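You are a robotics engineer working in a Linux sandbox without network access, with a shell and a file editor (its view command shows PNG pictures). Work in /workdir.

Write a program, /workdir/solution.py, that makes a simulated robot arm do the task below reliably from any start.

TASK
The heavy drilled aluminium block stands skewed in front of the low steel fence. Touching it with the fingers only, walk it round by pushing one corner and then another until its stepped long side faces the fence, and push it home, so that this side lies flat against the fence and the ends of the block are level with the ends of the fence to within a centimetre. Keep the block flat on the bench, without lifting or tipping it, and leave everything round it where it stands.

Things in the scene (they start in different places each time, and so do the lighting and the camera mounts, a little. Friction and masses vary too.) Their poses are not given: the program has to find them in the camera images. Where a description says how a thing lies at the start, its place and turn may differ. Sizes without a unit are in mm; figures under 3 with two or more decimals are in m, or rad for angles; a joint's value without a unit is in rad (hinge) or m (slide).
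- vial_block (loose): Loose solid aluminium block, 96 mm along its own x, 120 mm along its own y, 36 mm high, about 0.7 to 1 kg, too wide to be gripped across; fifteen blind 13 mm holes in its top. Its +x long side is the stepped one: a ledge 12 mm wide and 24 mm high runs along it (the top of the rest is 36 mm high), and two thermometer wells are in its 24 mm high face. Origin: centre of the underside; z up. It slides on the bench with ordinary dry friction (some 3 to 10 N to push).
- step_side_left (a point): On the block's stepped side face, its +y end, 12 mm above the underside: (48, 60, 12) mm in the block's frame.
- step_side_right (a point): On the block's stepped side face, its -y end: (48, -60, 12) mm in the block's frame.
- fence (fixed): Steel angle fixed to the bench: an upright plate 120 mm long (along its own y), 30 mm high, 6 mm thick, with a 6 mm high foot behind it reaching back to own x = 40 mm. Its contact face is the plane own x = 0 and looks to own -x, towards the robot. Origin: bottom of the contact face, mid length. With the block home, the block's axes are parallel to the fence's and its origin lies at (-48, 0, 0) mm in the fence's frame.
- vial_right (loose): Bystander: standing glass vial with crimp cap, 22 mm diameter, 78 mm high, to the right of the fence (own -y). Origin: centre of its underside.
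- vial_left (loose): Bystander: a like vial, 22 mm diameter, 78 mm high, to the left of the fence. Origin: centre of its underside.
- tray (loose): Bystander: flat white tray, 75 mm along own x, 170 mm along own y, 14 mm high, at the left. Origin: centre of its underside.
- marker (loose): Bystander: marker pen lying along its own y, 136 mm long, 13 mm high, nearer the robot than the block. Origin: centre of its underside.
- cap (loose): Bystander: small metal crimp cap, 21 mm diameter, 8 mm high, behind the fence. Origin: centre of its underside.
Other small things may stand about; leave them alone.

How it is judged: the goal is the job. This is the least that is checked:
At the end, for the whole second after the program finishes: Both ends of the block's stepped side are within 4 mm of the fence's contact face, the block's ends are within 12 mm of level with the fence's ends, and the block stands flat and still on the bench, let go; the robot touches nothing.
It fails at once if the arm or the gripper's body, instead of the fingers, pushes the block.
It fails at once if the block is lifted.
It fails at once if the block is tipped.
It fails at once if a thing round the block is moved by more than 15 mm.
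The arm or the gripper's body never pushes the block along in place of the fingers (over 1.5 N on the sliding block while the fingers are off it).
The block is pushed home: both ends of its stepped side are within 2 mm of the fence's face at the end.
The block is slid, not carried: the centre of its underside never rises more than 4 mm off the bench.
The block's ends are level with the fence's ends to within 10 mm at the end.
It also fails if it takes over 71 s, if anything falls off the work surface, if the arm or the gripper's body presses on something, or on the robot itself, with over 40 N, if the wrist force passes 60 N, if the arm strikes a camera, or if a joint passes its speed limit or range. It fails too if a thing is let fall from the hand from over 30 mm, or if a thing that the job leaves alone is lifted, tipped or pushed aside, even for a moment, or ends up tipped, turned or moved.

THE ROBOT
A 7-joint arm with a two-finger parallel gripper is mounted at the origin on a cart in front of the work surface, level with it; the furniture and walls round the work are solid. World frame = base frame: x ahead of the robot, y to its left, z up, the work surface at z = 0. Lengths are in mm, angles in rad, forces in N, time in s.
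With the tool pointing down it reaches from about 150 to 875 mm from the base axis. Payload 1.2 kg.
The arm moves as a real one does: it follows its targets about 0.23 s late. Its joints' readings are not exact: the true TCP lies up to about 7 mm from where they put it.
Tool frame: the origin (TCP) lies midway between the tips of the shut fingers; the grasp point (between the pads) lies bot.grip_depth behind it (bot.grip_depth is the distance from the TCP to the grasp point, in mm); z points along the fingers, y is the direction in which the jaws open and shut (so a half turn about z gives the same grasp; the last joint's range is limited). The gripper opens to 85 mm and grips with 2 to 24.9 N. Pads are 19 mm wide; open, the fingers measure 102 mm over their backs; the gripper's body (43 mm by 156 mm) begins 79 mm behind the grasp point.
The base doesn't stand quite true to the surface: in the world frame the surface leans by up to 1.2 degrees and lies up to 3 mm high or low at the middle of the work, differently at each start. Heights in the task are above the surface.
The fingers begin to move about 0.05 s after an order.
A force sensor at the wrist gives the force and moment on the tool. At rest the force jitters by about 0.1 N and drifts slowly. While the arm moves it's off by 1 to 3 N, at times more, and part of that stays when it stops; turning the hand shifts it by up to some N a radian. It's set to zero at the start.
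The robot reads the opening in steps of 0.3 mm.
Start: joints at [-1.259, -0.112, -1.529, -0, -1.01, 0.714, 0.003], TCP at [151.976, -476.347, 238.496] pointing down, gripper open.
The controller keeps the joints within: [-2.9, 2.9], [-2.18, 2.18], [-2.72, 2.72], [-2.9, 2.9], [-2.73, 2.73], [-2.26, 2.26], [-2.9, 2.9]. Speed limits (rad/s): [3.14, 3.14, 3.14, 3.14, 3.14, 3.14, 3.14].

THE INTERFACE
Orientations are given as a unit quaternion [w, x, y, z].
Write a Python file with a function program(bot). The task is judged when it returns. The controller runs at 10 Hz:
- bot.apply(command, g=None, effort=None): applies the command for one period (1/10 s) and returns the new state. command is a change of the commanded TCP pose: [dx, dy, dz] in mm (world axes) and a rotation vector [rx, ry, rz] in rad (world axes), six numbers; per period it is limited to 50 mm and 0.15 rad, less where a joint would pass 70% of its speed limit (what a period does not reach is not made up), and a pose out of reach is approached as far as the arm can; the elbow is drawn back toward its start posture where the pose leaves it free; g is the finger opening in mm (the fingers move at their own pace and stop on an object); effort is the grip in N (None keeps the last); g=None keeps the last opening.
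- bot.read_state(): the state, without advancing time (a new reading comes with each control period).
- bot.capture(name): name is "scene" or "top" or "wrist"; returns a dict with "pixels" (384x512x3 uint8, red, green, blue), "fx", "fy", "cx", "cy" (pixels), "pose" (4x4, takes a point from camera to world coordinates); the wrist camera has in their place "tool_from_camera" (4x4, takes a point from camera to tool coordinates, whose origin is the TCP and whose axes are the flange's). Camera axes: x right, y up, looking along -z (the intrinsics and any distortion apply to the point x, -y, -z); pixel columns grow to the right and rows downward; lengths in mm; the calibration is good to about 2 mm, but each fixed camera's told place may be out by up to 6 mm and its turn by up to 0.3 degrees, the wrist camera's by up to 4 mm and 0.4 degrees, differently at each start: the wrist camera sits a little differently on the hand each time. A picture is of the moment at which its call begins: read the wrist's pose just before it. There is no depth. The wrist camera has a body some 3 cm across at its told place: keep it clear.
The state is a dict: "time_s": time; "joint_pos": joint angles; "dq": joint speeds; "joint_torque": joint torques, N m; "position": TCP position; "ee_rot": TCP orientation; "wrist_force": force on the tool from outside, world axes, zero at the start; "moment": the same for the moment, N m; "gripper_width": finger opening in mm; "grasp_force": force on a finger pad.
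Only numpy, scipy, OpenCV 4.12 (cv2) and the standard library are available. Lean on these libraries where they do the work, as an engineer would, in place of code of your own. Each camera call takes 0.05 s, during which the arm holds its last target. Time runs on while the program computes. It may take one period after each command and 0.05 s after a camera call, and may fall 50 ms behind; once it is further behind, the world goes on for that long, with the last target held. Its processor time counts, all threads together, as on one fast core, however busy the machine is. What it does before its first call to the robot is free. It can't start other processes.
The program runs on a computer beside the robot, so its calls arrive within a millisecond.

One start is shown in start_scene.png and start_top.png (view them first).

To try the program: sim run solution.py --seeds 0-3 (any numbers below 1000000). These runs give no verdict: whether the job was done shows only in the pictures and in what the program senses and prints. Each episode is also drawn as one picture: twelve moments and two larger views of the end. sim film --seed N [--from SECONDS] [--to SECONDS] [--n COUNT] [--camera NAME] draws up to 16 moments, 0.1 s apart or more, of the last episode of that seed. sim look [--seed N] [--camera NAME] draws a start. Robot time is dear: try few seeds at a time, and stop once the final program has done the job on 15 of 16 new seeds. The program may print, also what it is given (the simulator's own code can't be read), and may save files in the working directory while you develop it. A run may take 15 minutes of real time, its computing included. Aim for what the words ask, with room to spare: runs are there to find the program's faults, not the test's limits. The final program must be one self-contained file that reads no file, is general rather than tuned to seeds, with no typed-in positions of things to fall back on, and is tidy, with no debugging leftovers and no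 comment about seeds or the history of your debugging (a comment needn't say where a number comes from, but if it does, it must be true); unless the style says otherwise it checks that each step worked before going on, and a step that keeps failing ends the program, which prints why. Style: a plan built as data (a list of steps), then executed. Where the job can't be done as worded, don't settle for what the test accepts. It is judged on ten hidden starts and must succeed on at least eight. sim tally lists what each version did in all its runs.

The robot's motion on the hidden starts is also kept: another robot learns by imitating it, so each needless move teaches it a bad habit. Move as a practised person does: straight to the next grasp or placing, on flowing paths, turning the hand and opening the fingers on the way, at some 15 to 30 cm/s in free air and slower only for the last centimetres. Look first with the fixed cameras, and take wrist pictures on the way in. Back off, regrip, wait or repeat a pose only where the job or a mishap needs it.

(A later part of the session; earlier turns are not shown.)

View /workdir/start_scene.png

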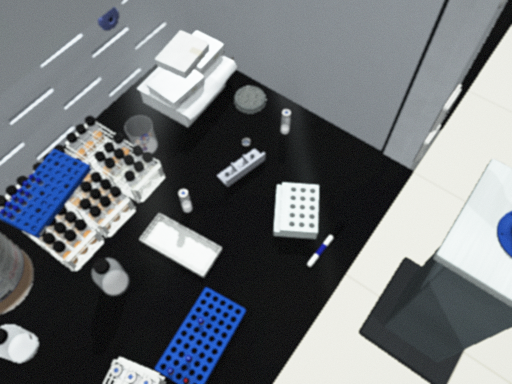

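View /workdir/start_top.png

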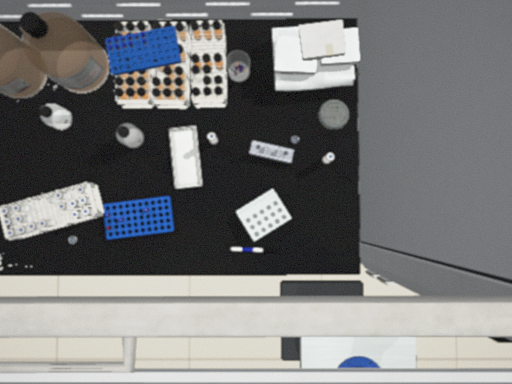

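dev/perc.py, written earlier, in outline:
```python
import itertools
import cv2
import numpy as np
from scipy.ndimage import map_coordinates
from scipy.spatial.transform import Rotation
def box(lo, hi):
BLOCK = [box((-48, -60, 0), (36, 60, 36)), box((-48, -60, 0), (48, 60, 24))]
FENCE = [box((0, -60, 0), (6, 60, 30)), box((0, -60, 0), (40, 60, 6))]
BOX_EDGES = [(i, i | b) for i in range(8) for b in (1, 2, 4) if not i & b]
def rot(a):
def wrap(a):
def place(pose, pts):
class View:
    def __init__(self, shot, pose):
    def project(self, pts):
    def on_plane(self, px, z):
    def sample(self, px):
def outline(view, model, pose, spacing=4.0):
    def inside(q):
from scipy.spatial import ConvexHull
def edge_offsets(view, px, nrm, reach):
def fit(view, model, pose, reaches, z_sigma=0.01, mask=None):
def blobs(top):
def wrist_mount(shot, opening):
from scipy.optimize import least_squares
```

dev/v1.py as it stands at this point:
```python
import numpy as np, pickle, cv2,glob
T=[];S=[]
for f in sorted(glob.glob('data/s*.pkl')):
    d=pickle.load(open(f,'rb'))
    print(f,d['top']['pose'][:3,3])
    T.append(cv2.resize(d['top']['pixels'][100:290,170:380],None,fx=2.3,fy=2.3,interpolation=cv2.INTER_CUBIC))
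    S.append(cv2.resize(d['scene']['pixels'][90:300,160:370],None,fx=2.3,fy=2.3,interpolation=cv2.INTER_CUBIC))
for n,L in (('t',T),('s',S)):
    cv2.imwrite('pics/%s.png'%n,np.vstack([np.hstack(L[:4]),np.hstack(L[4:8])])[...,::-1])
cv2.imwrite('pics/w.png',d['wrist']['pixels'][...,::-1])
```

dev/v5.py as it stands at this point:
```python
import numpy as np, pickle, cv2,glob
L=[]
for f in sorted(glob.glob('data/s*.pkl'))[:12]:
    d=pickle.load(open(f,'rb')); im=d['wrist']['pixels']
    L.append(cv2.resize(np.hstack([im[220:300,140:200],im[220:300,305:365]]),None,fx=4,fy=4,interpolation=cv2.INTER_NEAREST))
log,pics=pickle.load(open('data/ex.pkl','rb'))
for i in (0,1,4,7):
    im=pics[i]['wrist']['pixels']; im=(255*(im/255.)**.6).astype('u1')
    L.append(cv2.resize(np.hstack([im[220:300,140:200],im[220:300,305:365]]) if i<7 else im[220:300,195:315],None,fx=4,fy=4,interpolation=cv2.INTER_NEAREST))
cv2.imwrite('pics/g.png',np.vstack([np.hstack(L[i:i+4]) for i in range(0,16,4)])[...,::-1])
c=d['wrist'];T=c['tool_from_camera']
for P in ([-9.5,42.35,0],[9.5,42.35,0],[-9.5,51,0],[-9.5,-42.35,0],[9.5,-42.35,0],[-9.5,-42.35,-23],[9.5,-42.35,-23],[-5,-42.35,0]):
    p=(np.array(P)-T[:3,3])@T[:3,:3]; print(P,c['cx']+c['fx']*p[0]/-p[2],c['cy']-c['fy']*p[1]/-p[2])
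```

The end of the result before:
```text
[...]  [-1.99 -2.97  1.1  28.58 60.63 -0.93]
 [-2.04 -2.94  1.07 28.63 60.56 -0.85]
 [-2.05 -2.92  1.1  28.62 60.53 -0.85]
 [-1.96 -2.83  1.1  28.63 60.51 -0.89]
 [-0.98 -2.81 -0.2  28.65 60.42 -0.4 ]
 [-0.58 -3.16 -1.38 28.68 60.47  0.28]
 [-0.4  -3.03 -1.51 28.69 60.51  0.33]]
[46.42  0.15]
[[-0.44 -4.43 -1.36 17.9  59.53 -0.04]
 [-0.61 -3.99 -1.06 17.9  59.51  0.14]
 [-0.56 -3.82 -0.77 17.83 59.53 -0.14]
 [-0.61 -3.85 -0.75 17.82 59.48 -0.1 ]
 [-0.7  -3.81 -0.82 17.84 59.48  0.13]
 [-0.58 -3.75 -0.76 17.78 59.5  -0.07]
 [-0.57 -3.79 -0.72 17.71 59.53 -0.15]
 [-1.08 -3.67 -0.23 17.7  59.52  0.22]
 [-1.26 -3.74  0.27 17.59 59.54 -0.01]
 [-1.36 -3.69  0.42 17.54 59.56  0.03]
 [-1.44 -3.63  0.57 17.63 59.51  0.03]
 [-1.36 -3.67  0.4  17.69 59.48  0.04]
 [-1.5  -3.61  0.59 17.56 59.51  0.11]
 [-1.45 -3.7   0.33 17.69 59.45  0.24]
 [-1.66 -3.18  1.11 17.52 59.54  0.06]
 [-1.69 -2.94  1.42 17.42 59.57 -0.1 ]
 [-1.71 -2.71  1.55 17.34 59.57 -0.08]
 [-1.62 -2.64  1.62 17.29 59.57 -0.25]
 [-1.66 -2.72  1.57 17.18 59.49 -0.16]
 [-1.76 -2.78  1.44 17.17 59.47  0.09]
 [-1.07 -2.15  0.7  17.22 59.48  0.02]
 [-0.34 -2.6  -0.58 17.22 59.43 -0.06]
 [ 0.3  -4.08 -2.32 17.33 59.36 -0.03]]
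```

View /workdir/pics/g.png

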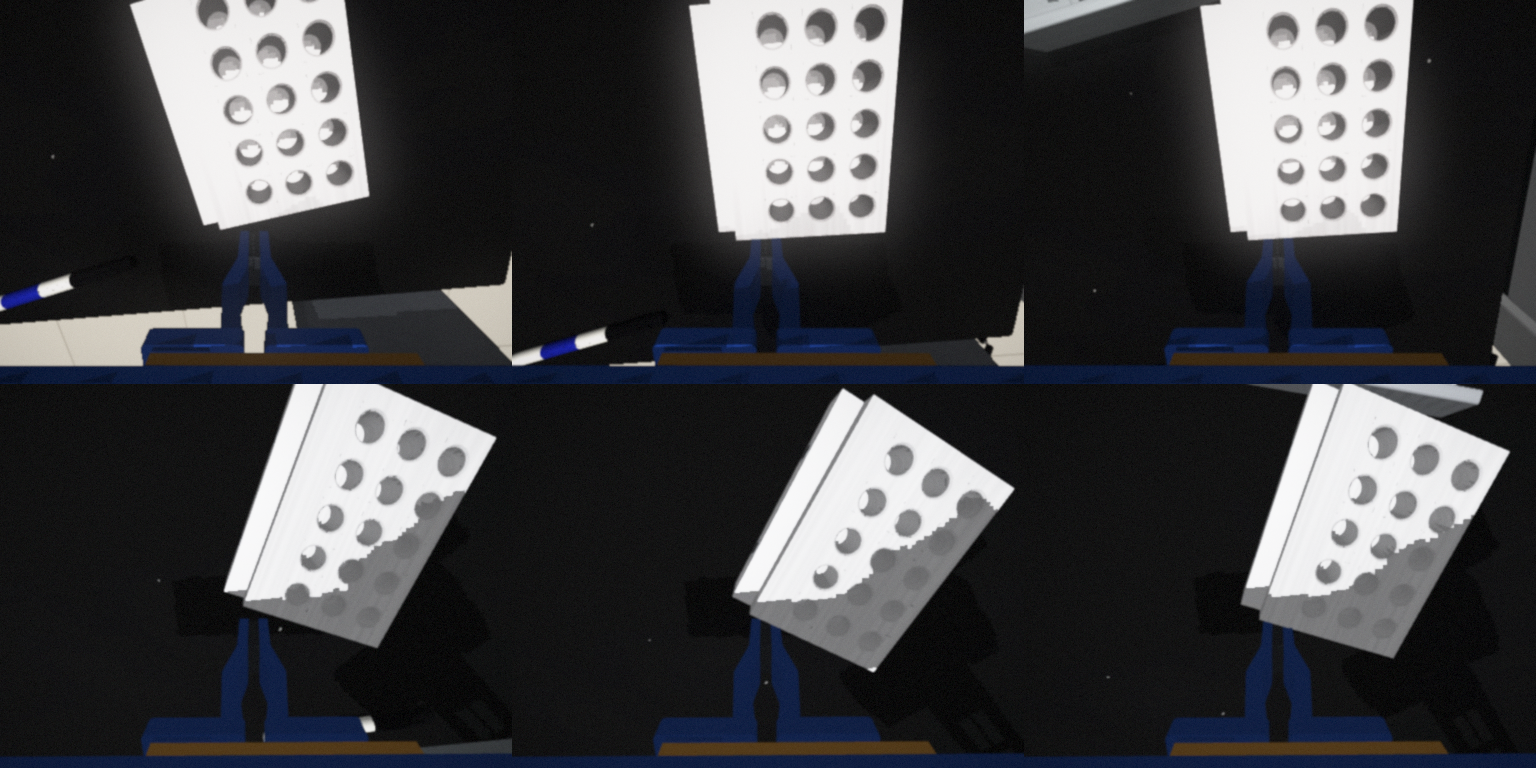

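```bash
cd /workdir; cat > dev/t4.py <<'E'
import sys,pickle,glob,time; sys.path.insert(0,'dev')
from perc import *
np.set_printoptions(precision=1,suppress=True,linewidth=200)
log,pics=pickle.load(open('data/ex.pkl','rb')); p=pics[-1]
v=View(p['wrist'],tool_pose(p['state'])@p['wrist']['tool_from_camera'])
K=fit(v,BLOCK,[503,268,1.12,0],(20,8,3,2),z_sigma=10)[0]
X,Y=np.meshgrid(np.arange(-60,60,.25),np.arange(-70,70,.25))
u=v.project(place(K,np.stack([X,Y,0*X+36],-1))).astype('f4')
im=cv2.remap(v.rgb,u[...,0],u[...,1],cv2.INTER_CUBIC)
n,l,st,c=cv2.connectedComponentsWithStats((im.min(2)<190).astype('u1'))
print(np.array([[(s[0]+s[2]/2)/4-60,(s[1]+s[3]/2)/4-70,s[2]/4,s[3]/4] for s in st if 800<s[4]<4000]))
r=np.load('data/rel.npy'); r=r[r[:,4]<500]; print(r.min(0),r.max(0)); print(np.sort(r[:,4])); print(np.sort(r[:,1]))
E
python3 dev/t4.py
```

```text
[[  9.6 -43.   13.8  13.5]
 [-12.  -42.6  13.5  13.2]
 [-33.8 -42.5  13.5  13. ]
 [  9.5 -21.5  13.5  13.5]
 [-12.1 -21.1  13.2  13.8]
 [-33.6 -20.9  13.2  13.2]
 [  9.6   0.1  13.8  12.8]
 [-33.8   0.9  13.5  13.8]
 [-12.1   0.6  13.8  13.2]
 [-33.9  22.6  13.2  13.8]
 [-12.1  22.4  13.8  13.2]
 [  9.6  21.5  13.8  12. ]
 [-12.5  44.1  13.   13.8]
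 [  9.6  43.4  13.8  12.8]
 [-34.2  44.2  12.5  13.5]]
[535.2 182.2  -0.2 389.  150.2   0.6] [669.4 334.9   0.2 527.3 340.2   1.7]
[150.2 170.5 171.  194.3 206.5 209.3 212.9 227.  232.9 233.1 235.8 239.7 245.2 250.6 254.5 260.1 263.2 263.5 263.6 268.6 271.  273.6 274.5 274.5 285.1 285.2 308.6 313.  340.2]
[182.2 187.8 197.7 199.3 199.5 200.3 202.1 206.5 211.3 211.3 213.5 216.1 217.3 218.6 225.3 226.1 228.2 235.1 235.2 239.5 242.  243.2 246.7 248.3 275.6 286.3 295.  305.  334.9]
```

```bash
cd /workdir; cat > solution.py <<'E'
"""Walk the drilled block round by two of its corners and push it home against the fence.

The fixed cameras give the block, the fence and the things round them. The wrist camera
then follows the block, and every push is steered with a quasi-static pushing model.

Lengths are in mm, angles in rad. A pose is (x, y, yaw, z) in the world frame. The hand
always points down; its yaw is the direction from the TCP to the wrist camera.
"""
import itertools
from collections import namedtuple

import cv2
import numpy as np
from scipy.interpolate import BSpline
from scipy.ndimage import map_coordinates
from scipy.optimize import least_squares
from scipy.spatial import ConvexHull
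from scipy.spatial.transform import Rotation


def box(lo, hi):
    return np.array(list(itertools.product(*zip(lo, hi))), float)


# Things, each in its own frame.
BLOCK = [box((-48, -60, 0), (36, 60, 36)), box((-48, -60, 0), (48, 60, 24))]
FENCE = [box((0, -60, 0), (6, 60, 30)), box((0, -60, 0), (40, 60, 6))]
BOX_EDGES = [(i, i | b) for i in range(8) for b in (1, 2, 4) if not i & b]
HALF = np.array([48.0, 60.0])       # half the block's footprint
HOLES = np.array(list(itertools.product((-33.6, -12, 9.6), 21.6 * np.arange(-2, 3))))
FRICTION_RADIUS = 48.0              # bench friction on the block: moment over force

# Robot.
START = np.array([151.976, -476.347, -1.262, 238.496])
TUCK = 172.0                        # reach at which the hand swings clear of the hood's post
TIP = np.array([10.5, 8.5])         # half section of the shut fingertips
PAD_FIT_BIAS = np.array([0.5, 0.25, 2.7])   # mean result of the pad fit over many mounts
PERIOD, EXPOSURE = 0.1, 0.05
FREE_SPEED, NEAR_SPEED, PUSH_SPEED, TOUCH_SPEED, SEAT_SPEED = 270.0, 160.0, 60.0, 35.0, 20.0
ACCELERATION = 600.0

# Pushing.
PUSH_HEIGHT = 22.0                  # fingertips: over the marker and tray, under the block's top
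STANDOFF = 26.0                     # TCP to the block's side when passing it
MAX_SLANT = np.radians(24)          # of a push from the face's normal, so that the fingers hold
MIN_TURN = np.radians(12)           # least turn worth a push
SQUARE = np.radians(2)              # what is left for the two fingers to square up
SEAT_FORCE, MAX_FORCE = 4.0, 25.0
LEVEL_TOLERANCE, GAP_TOLERANCE = 7.0, 2.0

# Where the fingers push, in the block's frame: the point on the face, the face's inward
# normal, the part of the fingertips that touches (hand frame) and the finger opening.
Contact = namedtuple("Contact", "point normal tip opening")
END_CORNER = Contact(np.array([27.0, 60.0]), np.array([0.0, -1.0]), TIP * [1, -1], 0.0)
BACK_CORNER = Contact(np.array([-48.0, 45.0]), np.array([1.0, 0.0]), TIP, 0.0)
BACK_SIDE = Contact(np.array([-48.0, 0.0]), np.array([1.0, 0.0]), TIP * [1, 0], 70.0)


class StepFailed(Exception):
    pass


# ---------------------------------------------------------------- geometry

def rot(a):
    c, s = np.cos(a), np.sin(a)
    return np.array([[c, -s], [s, c]])


def wrap(a):
    return (a + np.pi) % (2 * np.pi) - np.pi


def cross(a, b):
    return a[..., 0] * b[..., 1] - a[..., 1] * b[..., 0]


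def place(pose, pts):
    """2D or 3D points of a body, in the world."""
    pts = np.asarray(pts, float)
    return np.concatenate([pts[..., :2] @ rot(pose[2]).T + pose[:2], pts[..., 2:] + pose[3]], -1)


def local(pose, xy):
    """World points in a body's frame."""
    return (xy - pose[:2]) @ rot(pose[2])


def tool_matrix(state):
    m = np.eye(4)
    m[:3, :3] = Rotation.from_quat(state["ee_rot"], scalar_first=True).as_matrix()
    m[:3, 3] = state["position"]
    return m


# ---------------------------------------------------------------- vision

class View:
    """One picture and the pose of the camera that took it."""

    def __init__(self, shot, pose=None):
        pose = shot["pose"] if pose is None else pose
        self.rgb = shot["pixels"]
        r, g, b = cv2.split(self.rgb)
        self.grey = cv2.min(cv2.min(r, g), b).astype(np.float32)    # the blue hand counts as dark
        self.focal = np.array([shot["fx"], -shot["fy"]])
        self.centre = np.array([shot["cx"], shot["cy"]])
        self.axes, self.origin = pose[:3, :3], pose[:3, 3]

    def project(self, pts):
        p = (pts - self.origin) @ self.axes
        return self.centre + self.focal * p[..., :2] / -p[..., 2:]

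    def rectify(self, pts, image):
        """The image's values at a grid of world points."""
        return cv2.remap(image, self.project(pts).astype(np.float32), None, cv2.INTER_LINEAR)

    def normals(self, pts, along):
        """Pixels of edge points, and the edges' unit normals in the picture."""
        px = self.project(pts)
        tangent = self.project(pts + along) - px
        return px, tangent[:, ::-1] * [1, -1] / np.linalg.norm(tangent, axis=1, keepdims=True)

    def find_edges(self, px, normal, reach):
        """How far along each normal the picture steps from bright to dark, and whether it does."""
        s = np.arange(-reach - 2, reach + 2.01, 0.5)
        at = px[:, None] + s[:, None] * normal[:, None]
        profile = map_coordinates(self.grey, [at[..., 1], at[..., 0]], order=1, cval=np.nan)
        contrast = np.nan_to_num((profile[:, :-8] - profile[:, 8:]) / (profile[:, 8:] + 15))
        best = contrast.argmax(1)
        step = np.take_along_axis(profile, best[:, None] + np.arange(9), 1)
        bright, dark = step[:, :3].max(1, keepdims=True), step[:, -1:]
        level = np.clip((step - dark) / np.maximum(bright - dark, 1), 0, 1)
        level[:, :3] = np.maximum.accumulate(level[:, 2::-1], 1)[:, ::-1]
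        offset = s[best] + 0.5 * (level.sum(1) - 0.5)
        return offset, (contrast.max(1) > 0.7) & np.isfinite(offset)


def grid(xs, ys, z):
    x, y = np.meshgrid(xs, ys)
    return np.stack([x, y, np.full_like(x, z)], -1)


def outline(view, model, pose):
    """Points of a model on its silhouette, their pixels and the outward normals there."""
    pts, along = [], []
    for corners, (i, j) in itertools.product(model, BOX_EDGES):
        edge = corners[j] - corners[i]
        length = np.linalg.norm(edge)
        pts.append(corners[i] + np.arange(5, length - 4, 4)[:, None] * edge / length)
        along.append(np.tile(edge / length, (len(pts[-1]), 1)))
    pts, along = np.vstack(pts), np.vstack(along)
    world = place(pose, pts)
    px, normal = view.normals(world, place(pose, pts + along) - world)
    hulls = [ConvexHull(view.project(place(pose, corners))).equations for corners in model]
    ahead, behind = (np.any([((px + d * normal) @ h[:, :2].T + h[:, 2]).max(1) < 0 for h in hulls], 0)
                     for d in (0.02, -0.02))
    normal[ahead] *= -1
    keep = (ahead != behind) & np.all((px > 4) & (px < np.array(view.grey.shape[::-1]) - 5), 1)
    return pts[keep], px[keep], normal[keep]


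def fit_outline(view, model, pose, reaches, z_sigma=0.01):
    """Fit a bright model to its silhouette on the dark bench.

    Returns the pose and the share of the outline in view that was found there.
    """
    pose = np.array(pose, float)
    z_guess = pose[3]
    nudges = np.diag([0.1, 0.1, 0.001, 0.1])
    prior = np.diag([0.02, 0.02, 1.0, 1 / z_sigma, 5.0])    # the fifth unknown is edge blur
    for reach in reaches:
        pts, px, normal = outline(view, model, pose)
        offset, found = view.find_edges(px, normal, reach)
        if found.sum() < 12:
            return pose, 0.0
        columns = [((view.project(place(pose + d, pts)) - px) * normal).sum(1) / d.sum() for d in nudges]
        jac, offset = np.column_stack([*columns, np.ones(len(px))])[found], offset[found]
        wanted = prior @ [0, 0, 0, z_guess - pose[3], 0]
        change = np.zeros(5)
        for scale in np.geomspace(reach, max(reach / 10, 0.4), 5):
            w = 1 / np.hypot(1, (offset - jac @ change) / scale)
            change = np.linalg.lstsq(np.vstack([jac * w[:, None], prior]), np.r_[offset * w, wanted])[0]
        pose += change[:4]
    return pose, np.sum(abs(offset - jac @ change) < 0.8) / len(px)


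def find_thing(top, model):
    """Search the top picture, within the arm's reach, for a model's bright footprint."""
    cell = 4.0
    corners = np.vstack(model)
    lo, hi = corners[:, :2].min(0), corners[:, :2].max(0)
    bench = grid(np.arange(200, 900, cell), np.arange(-100, 700, cell), corners[:, 2].mean())
    bright = np.clip((top.rectify(bench, top.grey) - 70) / 50, 0, 1)
    span = np.arange(-92, 93, cell)
    patch = grid(span, span, 0)[..., :2]
    peaks = []
    for yaw in np.radians(np.arange(-90, 90, 7.5)):
        outside = (abs(patch @ rot(yaw)) - (hi - lo) / 2).max(-1)
        body, rim = outside < 0, (outside > 5) & (outside < 14)
        kernel = (body / body.sum() - rim / rim.sum()).astype(np.float32)
        _, score, _, (col, row) = cv2.minMaxLoc(cv2.filter2D(bright, -1, kernel))
        peaks.append((score, [*(bench[row, col, :2] - rot(yaw) @ (lo + hi) / 2), yaw, 0]))
    peaks.sort(key=lambda peak: -peak[0])
    return max((fit_outline(top, model, pose, (4, 2, 1.5)) for _, pose in peaks[:2]), key=lambda fit: fit[1])


def hole_match(scene, block):
    """How well the holes, which lie away from the stepped side, fit this pose of the block."""
    face = grid(np.arange(-45, 34, 1.5), np.arange(-57, 58, 1.5), 36)
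    to_hole = np.linalg.norm(face[:, :, None, :2] - HOLES, axis=-1).min(-1)
    pattern = np.clip((to_hole - 4.5) / 4, 0, 1).astype(np.float32)
    seen = scene.rectify(place(block, grid(np.arange(-69, 58, 1.5), np.arange(-81, 82, 1.5), 36)), scene.grey)
    return cv2.matchTemplate(seen, pattern, cv2.TM_CCOEFF_NORMED).max()


def find_bystanders(top, block, fence):
    """Outline points, in the fence's frame, of whatever else stands in front of the fence."""
    area = grid(np.arange(-260, 20, 2.0), np.arange(-200, 200, 2.0), 12)
    world = place(fence, area)
    value = top.rectify(world, top.rgb).max(-1).astype(float)
    taken = value > np.median(value) + 70
    known = np.zeros(top.grey.shape, np.uint8)
    for model, pose in ((BLOCK, block), (FENCE, fence)):
        px = top.project(place(pose, np.vstack(model)))
        cv2.fillConvexPoly(known, cv2.convexHull(np.round(px).astype(np.int32)), 255)
    taken &= top.rectify(world, cv2.dilate(known, np.ones((3, 3), np.uint8))) == 0
    taken = cv2.morphologyEx(taken.astype(np.uint8), cv2.MORPH_OPEN, np.ones((4, 4), np.uint8))
    contours = cv2.findContours(taken, cv2.RETR_LIST, cv2.CHAIN_APPROX_NONE)[0]
    return np.vstack([area[0, :1, :2]] + [area[c[::3, 0, 1], c[::3, 0, 0], :2] for c in contours])


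def calibrate_wrist(shot, opening):
    """The wrist camera's place on the hand, corrected by where it sees the open pads."""
    t = np.linspace(0, 1, 8)[:, None]
    pts, along, inward = [], [], []
    for side in (1, -1):
        y = side * opening / 2
        for a, b, into_finger in (((-7, y, 0), (7, y, 0), (0, side, 0)),
                                  ((9.5, y, -3), (9.5, y, -19), (0, side, 0)),
                                  ((-10.5, y + 4 * side, 0), (-10.5, y + 7 * side, 0), (1, 0, 0))):
            edge = np.subtract(b, a)
            pts.append(a + t * edge)
            along.append(np.tile(edge / 100, (len(t), 1)))
            inward.append(np.tile(into_finger, (len(t), 1)))
    pts, along, inward = map(np.vstack, (pts, along, inward))
    told = shot["tool_from_camera"]
    mount = told.copy()
    for reach in (7, 4, 2):
        view = View(shot, mount)
        px, normal = view.normals(pts, along)
        normal *= np.sign(((view.project(pts + inward) - px) * normal).sum(1))[:, None]
        offset, found = view.find_edges(px, normal, reach)
        if found.mean() < 0.7:
            return told
        jac = np.column_stack([((view.project(pts - d) - px) * normal).sum(1) for d in np.eye(3)])
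        mount[:3, 3] += least_squares(lambda d: (jac @ d - offset)[found], np.zeros(3),
                                      loss="soft_l1", f_scale=0.3).x
    mount[:3, 3] -= PAD_FIT_BIAS
    return mount if abs(mount - told).max() < 7 else told


# ---------------------------------------------------------------- pushing model

def push_twist(point, normal, slant):
    """Unit velocity and turn rate of the block, in its frame, for a push slanted off the normal."""
    slant = np.asarray(slant)[..., None]
    force = np.cos(slant) * normal + np.sin(slant) * np.array([-normal[1], normal[0]])
    return force, cross(point, force) / FRICTION_RADIUS ** 2


def pushed(block, contact, start, end):
    """The block's pose after a fingertip that does not slip has gone from start to end."""
    arm, move = local(block, start), (end - start) @ rot(block[2])
    advance = move @ contact.normal
    gap = max((contact.point - arm) @ contact.normal - 1.0, 0.0)
    if advance <= gap:
        return block.copy()
    arm, move = arm + move * gap / advance, move * (1 - gap / advance)
    turn = cross(arm, move) / (FRICTION_RADIUS ** 2 + arm @ arm)
    yaw = block[2] + turn
    return np.array([*(end - rot(yaw) @ arm), yaw, block[3]])


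class Route:
    """The block's way home, in the fence's frame: two corner pushes, then a straight one.

    Its unknowns are the yaw at which the corner changes, the slant at the start and end
    of each corner push, and how far off level the block ends. It ends off level only to
    spare a bystander.
    """
    SAMPLES = 10
    LEAD_IN = 6.0       # the last stretch goes square to the fence

    def __init__(self, start, bystanders):
        self.bystanders = bystanders
        latest = max(SQUARE + 0.02, min(start[2] - MIN_TURN, np.radians(62)))
        self.lower = np.array([min(MIN_TURN + SQUARE, latest - 0.01), *[-0.2] * 2, *[-MAX_SLANT] * 2, -5.0])
        self.upper = np.array([latest, *[MAX_SLANT] * 4, 5.0])
        self.usual = np.clip([start[2] / 2, 0.2, 0.2, 0.15, 0.15, 0.0], self.lower, self.upper)
        self.x = self.usual.copy()
        self.replan(start, END_CORNER, 20)

    def goal(self, contact):
        return self.x[0] if contact is END_CORNER else SQUARE

    def slant(self, contact):
        return self.x[1] if contact is END_CORNER else self.x[3]

    @property
    def level(self):
        return self.x[5]

    def turn(self, start, contact, end_yaw, slants):
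        yaw = np.linspace(start[2], min(end_yaw, start[2]), self.SAMPLES + 1)
        force, rate = push_twist(contact.point, contact.normal, np.linspace(*slants, self.SAMPLES))
        heading = (yaw[1:] + yaw[:-1]) / 2 + np.arctan2(force[:, 1], force[:, 0])
        steps = (np.diff(yaw) / rate)[:, None] * np.column_stack([np.cos(heading), np.sin(heading)])
        return np.column_stack([start[:2] + np.cumsum(steps, 0), yaw[1:]])

    def poses(self, x, start, contact):
        first = self.turn(start, END_CORNER, x[0] if contact is END_CORNER else start[2], x[1:3])
        second = self.turn(first[-1], BACK_CORNER, SQUARE, x[3:5])
        straight = np.linspace(second[-1], [-HALF[0] - self.LEAD_IN, x[5], 0], 5)[1:]
        return np.vstack([first, second]), straight

    def clearance(self, poses):
        d = self.bystanders - poses[:, None, :2]
        c, s = np.cos(poses[:, 2:]), np.sin(poses[:, 2:])
        dx, dy = abs(d[..., 0] * c + d[..., 1] * s) - HALF[0], abs(d[..., 1] * c - d[..., 0] * s) - HALF[1]
        return (np.hypot(np.maximum(dx, 0), np.maximum(dy, 0)) + np.minimum(np.maximum(dx, dy), 0)).min(1)

    def faults(self, x, start, contact):
        turning, straight = self.poses(x, start, contact)
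        run, sideways = straight[-1, :2] - turning[-1, :2]
        to_fence = -turning[:, 0] - HALF[0] * abs(np.cos(turning[:, 2])) - HALF[1] * abs(np.sin(turning[:, 2]))
        room = self.clearance(np.vstack([turning, straight]))
        return np.r_[(x - self.usual) / [0.35, 0.3, 0.3, 0.3, 0.3, 0.7],
                     (x[1] - x[2]) / 0.3, (x[3] - x[4]) / 0.3,
                     sideways / 5, max(abs(sideways) - 0.3 * run, 0),
                     max(25 - run, 0) / 5, np.maximum(10 - to_fence, 0) / 2,
                     np.maximum(14 - room, 0) / 8, np.maximum(4 - room, 0)]

    def replan(self, start, contact, effort=4):
        self.x = least_squares(self.faults, self.x, bounds=(self.lower, self.upper), args=(start, contact),
                               x_scale=self.upper - self.lower, ftol=1e-3, max_nfev=effort).x


# ---------------------------------------------------------------- motion

class Arm:
    """Keeps the commanded pose of the hand and moves it along smooth paths."""

    def __init__(self, bot):
        self.bot = bot
        self.target = START.copy()
        self.velocity = np.zeros(4)

    def step(self, target, opening=None, duration=PERIOD):
        dx, dy, dyaw, dz = change = target - self.target
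        self.bot.apply([dx, dy, dz, 0, 0, dyaw], opening)
        self.target, self.velocity = np.array(target), change / duration

    def path(self, waypoints, speed, end_speed):
        """One pose per period along a spline drawn towards the waypoints, ending on the last."""
        entry = np.linalg.norm(self.velocity[[0, 1, 3]])
        lead = [self.target + 0.12 * self.velocity] if entry > PUSH_SPEED else []
        control = np.array([self.target, *lead, *waypoints])
        degree = min(2, len(control) - 1)
        knots = np.r_[[0] * degree, np.linspace(0, 1, len(control) - degree + 1), [1] * degree]
        poses = BSpline(knots, control, degree)(np.linspace(0, 1, 200))
        chords = np.diff(poses[:, [0, 1, 3]], axis=0)
        ds = np.maximum(np.linalg.norm(chords, axis=1), 1e-6)
        bend = np.linalg.norm(np.diff(chords / ds[:, None], axis=0), axis=1) / ds[1:]
        limit = np.minimum(speed ** 2, ACCELERATION / np.maximum(bend, 1e-6))
        squared = np.r_[entry ** 2 if lead else 0, limit, end_speed ** 2]
        gain = 2 * ACCELERATION * np.r_[0, np.cumsum(ds)]
        squared = np.minimum(np.minimum.accumulate(squared - gain) + gain,
                             np.minimum.accumulate((squared + gain)[::-1])[::-1] - gain)
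        v = np.sqrt(np.maximum(squared, 1.0))
        t = np.r_[0, np.cumsum(2 * ds / (v[1:] + v[:-1]))]
        ticks = np.linspace(0, t[-1], int(np.ceil(t[-1] / PERIOD)) + 1)[1:]
        return np.column_stack([np.interp(ticks, t, column) for column in poses.T])

    def move(self, waypoints, speed, end_speed=0.0, opening=None):
        for pose in self.path(waypoints, speed, end_speed):
            self.step(pose, opening)


# ---------------------------------------------------------------- the job

class Job:
    def __init__(self, bot):
        self.bot, self.arm = bot, Arm(bot)
        self.block = self.fence = self.route = self.mount = self.state = self.view = None
        self.touching = None        # the contact the fingers are at; None when they are up
        self.anchored = False       # whether the fence's pose has been tied to the wrist camera

    # -- sensing

    def look(self, guess=None, reach=10):
        """Measure the block with the wrist camera; False if it was not seen."""
        self.state = self.bot.read_state()
        self.view = View(self.bot.capture("wrist"), tool_matrix(self.state) @ self.mount)
        guess = self.block if guess is None else guess
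        for reaches in ((reach, 4, 2), (28, 14, 6, 3, 2)):
            pose, share = fit_outline(self.view, BLOCK, guess, reaches, z_sigma=4)
            if share > 0.5:
                if not self.anchored:
                    self.fence += (pose - self.block) * [1, 1, 0, 1]
                self.block = pose
                return True
        return False

    def track(self, guess=None):
        if not (self.look(guess) or self.look(guess)):
            raise StepFailed("the wrist camera lost the block")

    def from_fence(self, block):
        return np.array([*local(self.fence, block[:2]), wrap(block[2] - self.fence[2])])

    def hand_at(self, xy, height=PUSH_HEIGHT):
        """The hand's pose over a world point, square to the fence."""
        return np.array([*xy, self.fence[2], self.block[3] + height])

    def tcp_for(self, contact):
        """Where the TCP stands, in the block's frame, when the fingers touch at a contact."""
        return contact.point - rot(self.fence[2] - self.block[2]) @ contact.tip

    @staticmethod
    def stand_off(contact, xy, distance=STANDOFF):
        """A point of the block's frame, moved along the contact's normal to clear its face."""
        return xy + contact.normal * ((contact.point - xy) @ contact.normal - distance)

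    # -- steps

    def survey(self):
        """Find the block, the fence and the bystanders, and work out the block's route."""
        top = View(self.bot.capture("top"))
        block, block_share = find_thing(top, BLOCK)
        scene = View(self.bot.capture("scene"))
        self.fence, fence_share = find_thing(top, FENCE)
        self.mount = calibrate_wrist(self.bot.capture("wrist"), self.bot.read_state()["gripper_width"])
        if min(block_share, fence_share) < 0.55:
            raise StepFailed(f"block and fence not both found (fits {block_share:.2f}, {fence_share:.2f})")
        block = max((block, block + [0, 0, np.pi, 0]), key=lambda pose: hole_match(scene, pose))
        block[2] = self.fence[2] + wrap(block[2] - self.fence[2])
        self.block = fit_outline(top, BLOCK, block, (2, 1.5))[0]
        start = self.from_fence(self.block)
        if not (start[0] < -HALF[0] and SQUARE < start[2] < np.radians(115)):
            raise StepFailed(f"no route for a block turned {np.degrees(start[2]):.0f} degrees from the fence")
        self.route = Route(start, find_bystanders(top, self.block, self.fence))

    def swing_in(self):
        """Swing past the hood's post with the arm tucked in, and head down towards the block."""
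        above = self.hand_at(place(self.block, self.stand_off(END_CORNER, self.tcp_for(END_CORNER), 45)), 105)
        yaw, height = self.fence[2], START[3]
        self.arm.move([[TUCK, -250, (START[2] + yaw) / 2, height], [TUCK, -60, yaw, height],
                       [TUCK, 30, yaw, height], [TUCK + 50, 140, yaw, height - 20], above],
                      FREE_SPEED, NEAR_SPEED, END_CORNER.opening)

    def reach(self, contact):
        """Bring the fingers to a contact, from above or round the block's side."""
        if self.touching is None:
            self.look(reach=24)
        seen = self.block.copy()
        goal = self.tcp_for(contact)
        ready = self.stand_off(contact, goal)
        if self.touching is None:
            via = [(ready, 65), (ready, PUSH_HEIGHT)]
        else:
            last = self.touching
            via = [(self.stand_off(last, local(seen, self.arm.target[:2])), PUSH_HEIGHT)]
            if last.normal @ contact.normal < 0.5:
                via.append((-(last.normal + contact.normal) * (HALF + STANDOFF), PUSH_HEIGHT))
            via.append((ready, PUSH_HEIGHT))
        waypoints = [self.hand_at(place(seen, xy), height) for xy, height in [*via, (goal, PUSH_HEIGHT)]]
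        poses = self.arm.path(waypoints, NEAR_SPEED, TOUCH_SPEED)
        correction, left = np.zeros(4), len(poses)
        for pose in poses:
            if left == min(4, len(poses)):
                self.track()
            wanted = self.hand_at(place(self.block, self.tcp_for(contact))) - waypoints[-1]
            correction += (wanted - correction) / max(left - 1, 1)
            self.arm.step(pose + correction, contact.opening if left < len(poses) - 1 else None)
            left -= 1
        self.touching, self.anchored = contact, True

    def turn(self, contact):
        """Push one corner, steering the block along its route, until it has turned far enough."""
        tip = rot(self.fence[2]) @ contact.tip
        speed, ahead = TOUCH_SPEED, self.block
        for _ in range(60):
            self.track((self.block + ahead) / 2)
            finger = self.state["position"][:2] + tip
            touch = local(self.block, finger)
            if abs(cross(contact.normal, touch - contact.point)) > 11:
                raise StepFailed("the fingers slid along the block")
            if np.linalg.norm(self.state["wrist_force"]) > MAX_FORCE:
                raise StepFailed("the block is caught on something")

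            # The arm lags, so steer from where the block will be once it has caught up.
            ahead = pushed(self.block, contact, finger, self.arm.target[:2] + tip)
            pose = self.from_fence(ahead)
            self.route.replan(pose, contact)
            force, rate = push_twist(touch, contact.normal, self.route.slant(contact))
            motion = force + rate * np.array([-touch[1], touch[0]])
            remaining = (self.route.goal(contact) - pose[2]) / min(rate, -1e-3) * np.linalg.norm(motion)
            speed = min(speed + 15, PUSH_SPEED, TOUCH_SPEED + 1.5 * max(remaining, 0))
            stride = np.clip(remaining, 0, speed * (PERIOD + EXPOSURE))
            direction = rot(ahead[2]) @ motion / np.linalg.norm(motion)
            self.arm.step(self.hand_at(self.arm.target[:2] + stride * direction), None, PERIOD + EXPOSURE)
            if remaining - stride < 1.5:
                break
        self.track(ahead)
        skew = self.from_fence(self.block)[2] - self.route.goal(contact)
        if skew > np.radians(10):
            raise StepFailed(f"the block stopped {np.degrees(skew):.0f} degrees short")

    def push_home(self):
        """Push the back side with both fingers, level with the fence, until the fence stops it."""
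        axes = rot(self.fence[2])
        speed, sliding, last_gap = TOUCH_SPEED, [], np.inf
        for _ in range(60):
            self.track()
            x, y, _ = self.from_fence(self.block)
            gap = -HALF[0] - x
            force = -self.state["wrist_force"][:2] @ axes[:, 0]
            stopped = last_gap - gap < 0.5
            if stopped and sliding and force > np.median(sliding) + SEAT_FORCE and gap < 6:
                return
            if force > MAX_FORCE:
                raise StepFailed(f"the block is caught {gap:.0f} mm from the fence")
            if not stopped:
                sliding.append(force)
            last_gap = gap

            lag = (self.arm.target[:2] - self.state["position"][:2]) @ axes
            run, sideways = gap - lag[0], self.route.level - y - lag[1]
            speed = min(speed + 15, PUSH_SPEED, SEAT_SPEED + 2.5 * max(run, 0))
            stride = speed * (PERIOD + EXPOSURE)
            slope = np.clip(sideways / max(run - Route.LEAD_IN, 2 * stride), *np.tan([-MAX_SLANT, MAX_SLANT]))
            move = axes @ [stride, stride * slope if run > 0 else 0]
            self.arm.step(self.hand_at(self.arm.target[:2] + move), None, PERIOD + EXPOSURE)
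        raise StepFailed("the block never met the fence")

    def withdraw(self):
        """Draw the fingers straight back off the block, then up to where the camera sees the fence."""
        clear = place(self.block, self.stand_off(self.touching, local(self.block, self.arm.target[:2])))
        self.arm.move([self.hand_at(clear), self.hand_at(clear, 45), self.hand_at(clear, 140)], FREE_SPEED)
        self.touching = None

    def inspect(self):
        """Measure the block against the fence in one wrist picture."""
        self.arm.step(self.arm.target)
        self.track()
        fence, share = fit_outline(self.view, FENCE, [*self.fence[:3], self.block[3]], (8, 4, 2), z_sigma=1)
        if share < 0.3:
            raise StepFailed("the fence cannot be made out")
        self.fence = fence
        ends = local(fence, place(self.block, [HALF, HALF * [1, -1]]))
        gap, level = -ends[:, 0].min(), ends[:, 1].mean()
        report = f"gap {gap:.1f} mm, ends {level:+.1f} mm from level"
        if gap > GAP_TOLERANCE or abs(level) > LEVEL_TOLERANCE:
            raise StepFailed(report)
        print("Block home:", report)


# A step that fails sends the plan back to the step named in its last column.
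Step = namedtuple("Step", "name action args retry_from")
PLAN = [
    Step("survey", Job.survey, (), "survey"),
    Step("swing in", Job.swing_in, (), None),
    Step("reach end corner", Job.reach, (END_CORNER,), "reach end corner"),
    Step("turn by end corner", Job.turn, (END_CORNER,), "reach end corner"),
    Step("reach back corner", Job.reach, (BACK_CORNER,), "reach back corner"),
    Step("turn by back corner", Job.turn, (BACK_CORNER,), "reach back corner"),
    Step("reach back side", Job.reach, (BACK_SIDE,), "reach back side"),
    Step("push home", Job.push_home, (), "reach back side"),
    Step("withdraw", Job.withdraw, (), None),
    Step("inspect", Job.inspect, (), "reach back side"),
]
MAX_FAILURES = 3


def program(bot):
    job = Job(bot)
    names = [step.name for step in PLAN]
    failures = dict.fromkeys(names, 0)
    index = 0
    while index < len(PLAN):
        step = PLAN[index]
        try:
            step.action(job, *step.args)
            index += 1
        except StepFailed as reason:
            failures[step.name] += 1
            print(f"Step '{step.name}' failed: {reason}")
            if step.retry_from is None or failures[step.name] == MAX_FAILURES:
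                if job.touching is not None:
                    job.withdraw()
                print("Giving up.")
                return
            index = names.index(step.retry_from)
E
cat > dev/t5.py <<'E'
import sys,pickle,glob,time; sys.path.insert(0,'.')
from solution import *
np.set_printoptions(precision=1,suppress=True,linewidth=200)
class B:
    def __init__(s,d): s.d=d
    def capture(s,n): return s.d[n]
    def read_state(s): return s.d['state']
ims=[];M=[]
for f in sorted(glob.glob('data/s*.pkl')):
    d=pickle.load(open(f,'rb')); j=Job(B(d)); t=time.process_time(); j.survey(); t=time.process_time()-t
    st=j.from_fence(j.block); r=j.route; a,b=r.poses(r.x,st,END_CORNER); P=np.vstack([a,b])
    t2=time.process_time(); r.replan(st+[1,1,0],END_CORNER); t2=time.process_time()-t2
    sc=View(d['scene']); top=View(d['top']); M.append((j.mount-d['wrist']['tool_from_camera'])[:3,3])
    tc=place(j.fence,a[9,:2]+rot(a[9,2])@[-48-26,45]-TIP)
    print(f[5:],'%.2f %.3f'%(t,t2),st*[1,1,57.3],r.x*[*[57.3]*5,1],a[-1,:2],'clr %.0f %.0f %.0f'%(r.clearance(st[None])[0],r.clearance(P).min(),r.clearance(np.array([[-48,0,0.]]))[0]),len(r.bystanders),tc,'%.2f %.2f'%(hole_match(sc,j.block),hole_match(sc,j.block+[0,0,np.pi,0])),'%.2f %.2f'%(find_thing(top,BLOCK)[1],find_thing(top,FENCE)[1]))
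    g=grid(np.arange(50,-270,-1.),np.arange(160,-160,-1.),12).transpose(1,0,2)
    im=top.rectify(place(j.fence,g),top.rgb)[...,::-1].copy()
    px=lambda p:np.c_[160-p[:,1],50-p[:,0]].round().astype('i4')
    for k in (4,9,14,19,23): cv2.polylines(im,[px(place([*P[k],0],HALF*[[1,1],[1,-1],[-1,-1],[-1,1]]))],True,(0,255,0) if k<10 else (255,150,0))
    for p in px(r.bystanders): cv2.circle(im,tuple(p),1,(0,0,255),-1)
    ims.append(im)
print(np.mean(M,0))
ims+=[0*im]*(-len(ims)%6)
cv2.imwrite('pics/g.png',np.vstack([np.hstack(ims[i:i+6]) for i in range(0,len(ims),6)]))
E
OMP_NUM_THREADS=1 OPENCV_FOR_THREADS_NUM=1 python3 dev/t5.py
```

View /workdir/pics/g.png

```text
s00.pkl 0.18 0.006 [-164.6   -5.4   50.9] [36.  12.8 12.8  9.3  9.4 -0. ] [-129.5   -0.6] clr 163 90 89 12 [380.5 246.6] 0.97 0.57 1.00 0.99
s01.pkl 0.21 0.008 [-146.3   26.9   78.6] [22.1  8.8  7.2  9.3  9.2  0. ] [-78.4   0.7] clr 149 74 72 9 [453.4 251.1] 0.96 0.60 1.00 0.93
s02.pkl 0.20 0.006 [-157.4   -6.4   63.2] [40.3 13.  13.1  9.2  9.3 -0. ] [-111.9   -0.5] clr 78 80 95 82 [381.8 146. ] 0.96 0.51 1.00 1.00
s03.pkl 0.16 0.007 [-151.8   14.6   45.9] [19.8 10.7 10.7  8.5  8.4  0. ] [-119.6    0.1] clr 14 17 78 38 [414.1 289.7] 0.96 0.54 1.00 0.99
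s04.pkl 0.17 0.008 [-163.5   -9.    45.5] [33.5 13.7 15.1 12.3 12.9 -0.1] [-134.5   -4. ] clr 9 10 32 182 [307.8 276.6] 0.93 0.56 0.98 1.00
s05.pkl 0.19 0.008 [-141.7    8.6   59. ] [28.8 11.3 11.3  8.6  8.5  0. ] [-97.2   0. ] clr 154 102 102 14 [412.3 214.4] 0.95 0.58 0.96 0.96
s06.pkl 0.16 0.006 [-150.6   -9.9   51.4] [39.4 13.1 13.2  9.7  9.9 -0. ] [-116.6   -1.4] clr 169 96 95 10 [414.1 231.9] 0.95 0.56 0.94 0.95
s07.pkl 0.16 0.005 [-159.6   25.3   83.4] [28.   4.8  4.3  7.9  7.9  0. ] [-82.6   0.6] clr 29 36 86 36 [433.4 204.9] 0.95 0.55 0.96 0.95
s1_428615.pkl 0.20 0.006 [-156.7    9.9   75.6] [32.4  9.6  9.5  8.3  8.2  0. ] [-94.2   0.2] clr 11 14 75 147 [435.9 322.8] 0.94 0.57 1.00 0.94
s1_431597.pkl 0.19 0.007 [-146.7   26.3   48.4] [14.4  8.1  8.1  8.3  8.3  0. ] [-112.9    0.4] clr 125 80 79 33 [404.9 238.4] 0.94 0.53 1.00 1.00
s1_433038.pkl 0.17 0.011 [-142.3    4.    71.3] [34.8 11.2 11.2  8.5  8.5  0. ] [-86.   0.] clr 148 96 95 10 [412.5 228.6] 0.94 0.56 1.00 1.00
s1_441581.pkl 0.20 0.010 [-165.7  -12.2   89.3] [47.1  6.1  7.1 11.6 13.4 -0.1] [-93.1  -4.5] clr 16 11 14 118 [364.  243.1] 0.96 0.54 1.00 1.00
s1_447839.pkl 0.17 0.005 [-158.3  -17.7   48.7] [36.7 21.2 21.2 15.9 17.2 -0.1] [-129.9   -7.7] clr 74 73 80 54 [330.4 200. ] 0.92 0.56 0.99 0.97
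s1_448676.pkl 0.16 0.005 [-143.3  -10.3   51. ] [39.  13.8 13.8 10.2 10.5 -0. ] [-109.9   -1.8] clr 146 96 96 23 [409.8 175.7] 0.95 0.51 0.99 1.00
s1_450786.pkl 0.20 0.009 [-158.    14.4   69.4] [28.6  9.2  9.3  8.3  8.2  0. ] [-101.5    0.2] clr 10 12 71 105 [356.8 245.9] 0.96 0.55 0.96 1.00
s1_451821.pkl 0.21 0.008 [-162.1   29.2   49.2] [14.   7.2  6.6  8.1  8.1  0. ] [-127.8    0.7] clr 5 8 87 80 [352.3 291. ] 0.95 0.56 0.95 1.00
s1_455642.pkl 0.20 0.006 [-144.2   18.4   52.7] [20.5  9.8  9.7  8.3  8.3  0. ] [-105.5    0.3] clr 150 75 74 14 [455.2 222.8] 0.96 0.57 1.00 0.94
s1_458601.pkl 0.18 0.006 [-150.9   23.5   53.6] [18.2  8.6  8.5  8.2  8.2  0. ] [-111.4    0.4] clr 136 84 84 16 [454.  267.7] 0.92 0.55 1.00 0.95
s1_460062.pkl 0.22 0.008 [-152.1  -25.3   60. ] [48.  19.8 19.9 14.8 17.  -0.1] [-118.4   -7. ] clr 134 72 70 15 [397.9 193.1] 0.96 0.57 1.00 0.99
s1_463067.pkl 0.16 0.007 [-151.2  -33.2   84.4] [44.  19.  13.1 24.  24.  -5. ] [-96.4 -19.2] clr 24 -3 -8 209 [394.2 282.7] 0.95 0.57 1.00 0.98
s1_466540.pkl 0.20 0.013 [-152.1    3.9   47.3] [27.7 12.1 12.1  8.8  8.9 -0. ] [-118.7   -0.2] clr 33 34 74 95 [375.6 291.9] 0.96 0.58 1.00 1.00
s1_468396.pkl 0.17 0.008 [-149.2   25.1   52.5] [16.9  8.3  8.2  8.2  8.2  0. ] [-111.     0.4] clr 144 91 89 20 [440.7 243.3] 0.96 0.58 1.00 0.98
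s1_469787.pkl 0.21 0.008 [-144.4   -8.8   61.3] [41.7 13.2 13.2  9.3  9.5 -0. ] [-101.4   -0.6] clr 76 78 77 63 [375.2 126.7] 0.95 0.54 1.00 1.00
s1_475073.pkl 0.22 0.009 [-156.1  -29.9   91.3] [60.2 14.2 14.4  9.3 10.  -0. ] [-94.3  -1. ] clr 117 75 74 47 [412.9  98.4] 0.59 0.28 1.00 0.99
s1_476081.pkl 0.20 0.013 [-149.    10.5   56.8] [26.9 11.1 11.1  8.5  8.5  0. ] [-106.3    0. ] clr 22 25 100 164 [314.5 262.5] 0.95 0.57 0.99 1.00
s1_477471.pkl 0.23 0.009 [-160.8  -31.5   90. ] [61.8 14.4 14.6  9.4 10.2 -0. ] [-101.8   -1.5] clr 116 92 92 105 [398.7 111.1] 0.96 0.51 1.00 0.99
s1_483548.pkl 0.23 0.006 [-162.1  -32.8   61.3] [49.3 17.  20.1 18.9 22.8 -0.2] [-130.5  -12.9] clr 9 9 30 161 [308.2 245.7] 0.92 0.54 0.97 1.00
s1_487775.pkl 0.21 0.006 [-165.2  -22.    81.3] [54.5 14.  14.1  9.4  9.9 -0. ] [-109.1   -0.9] clr 133 90 90 27 [366.5 183.4] 0.95 0.55 1.00 1.00
s1_492793.pkl 0.19 0.006 [-152.9  -26.8   84.4] [58.4 14.2 14.4  9.5 10.1 -0. ] [-96.5  -1.1] clr 121 73 72 25 [433.8 188.4] 0.96 0.49 0.96 0.99
s1_498591.pkl 0.21 0.010 [-154.3   33.9   83.6] [20.8  6.8  4.6  9.   8.9  0. ] [-78.4   0.8] clr 88 82 82 38 [418.1 214.8] 0.94 0.52 1.00 0.99
s1_500917.pkl 0.21 0.007 [-164.1   30.6   43. ] [14.   2.7  2.6  7.9  7.9  0. ] [-135.1    1. ] clr 74 73 86 51 [383.3 257.5] 0.95 0.57 0.96 0.98
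s1_508663.pkl 0.17 0.006 [-151.3   32.7   48.5] [14.   4.3  4.2  8.1  8.   0. ] [-117.1    0.7] clr 199 164 216 1 [424.5 260.7] 0.95 0.58 0.96 0.93
[-0.  0.  0.]
```

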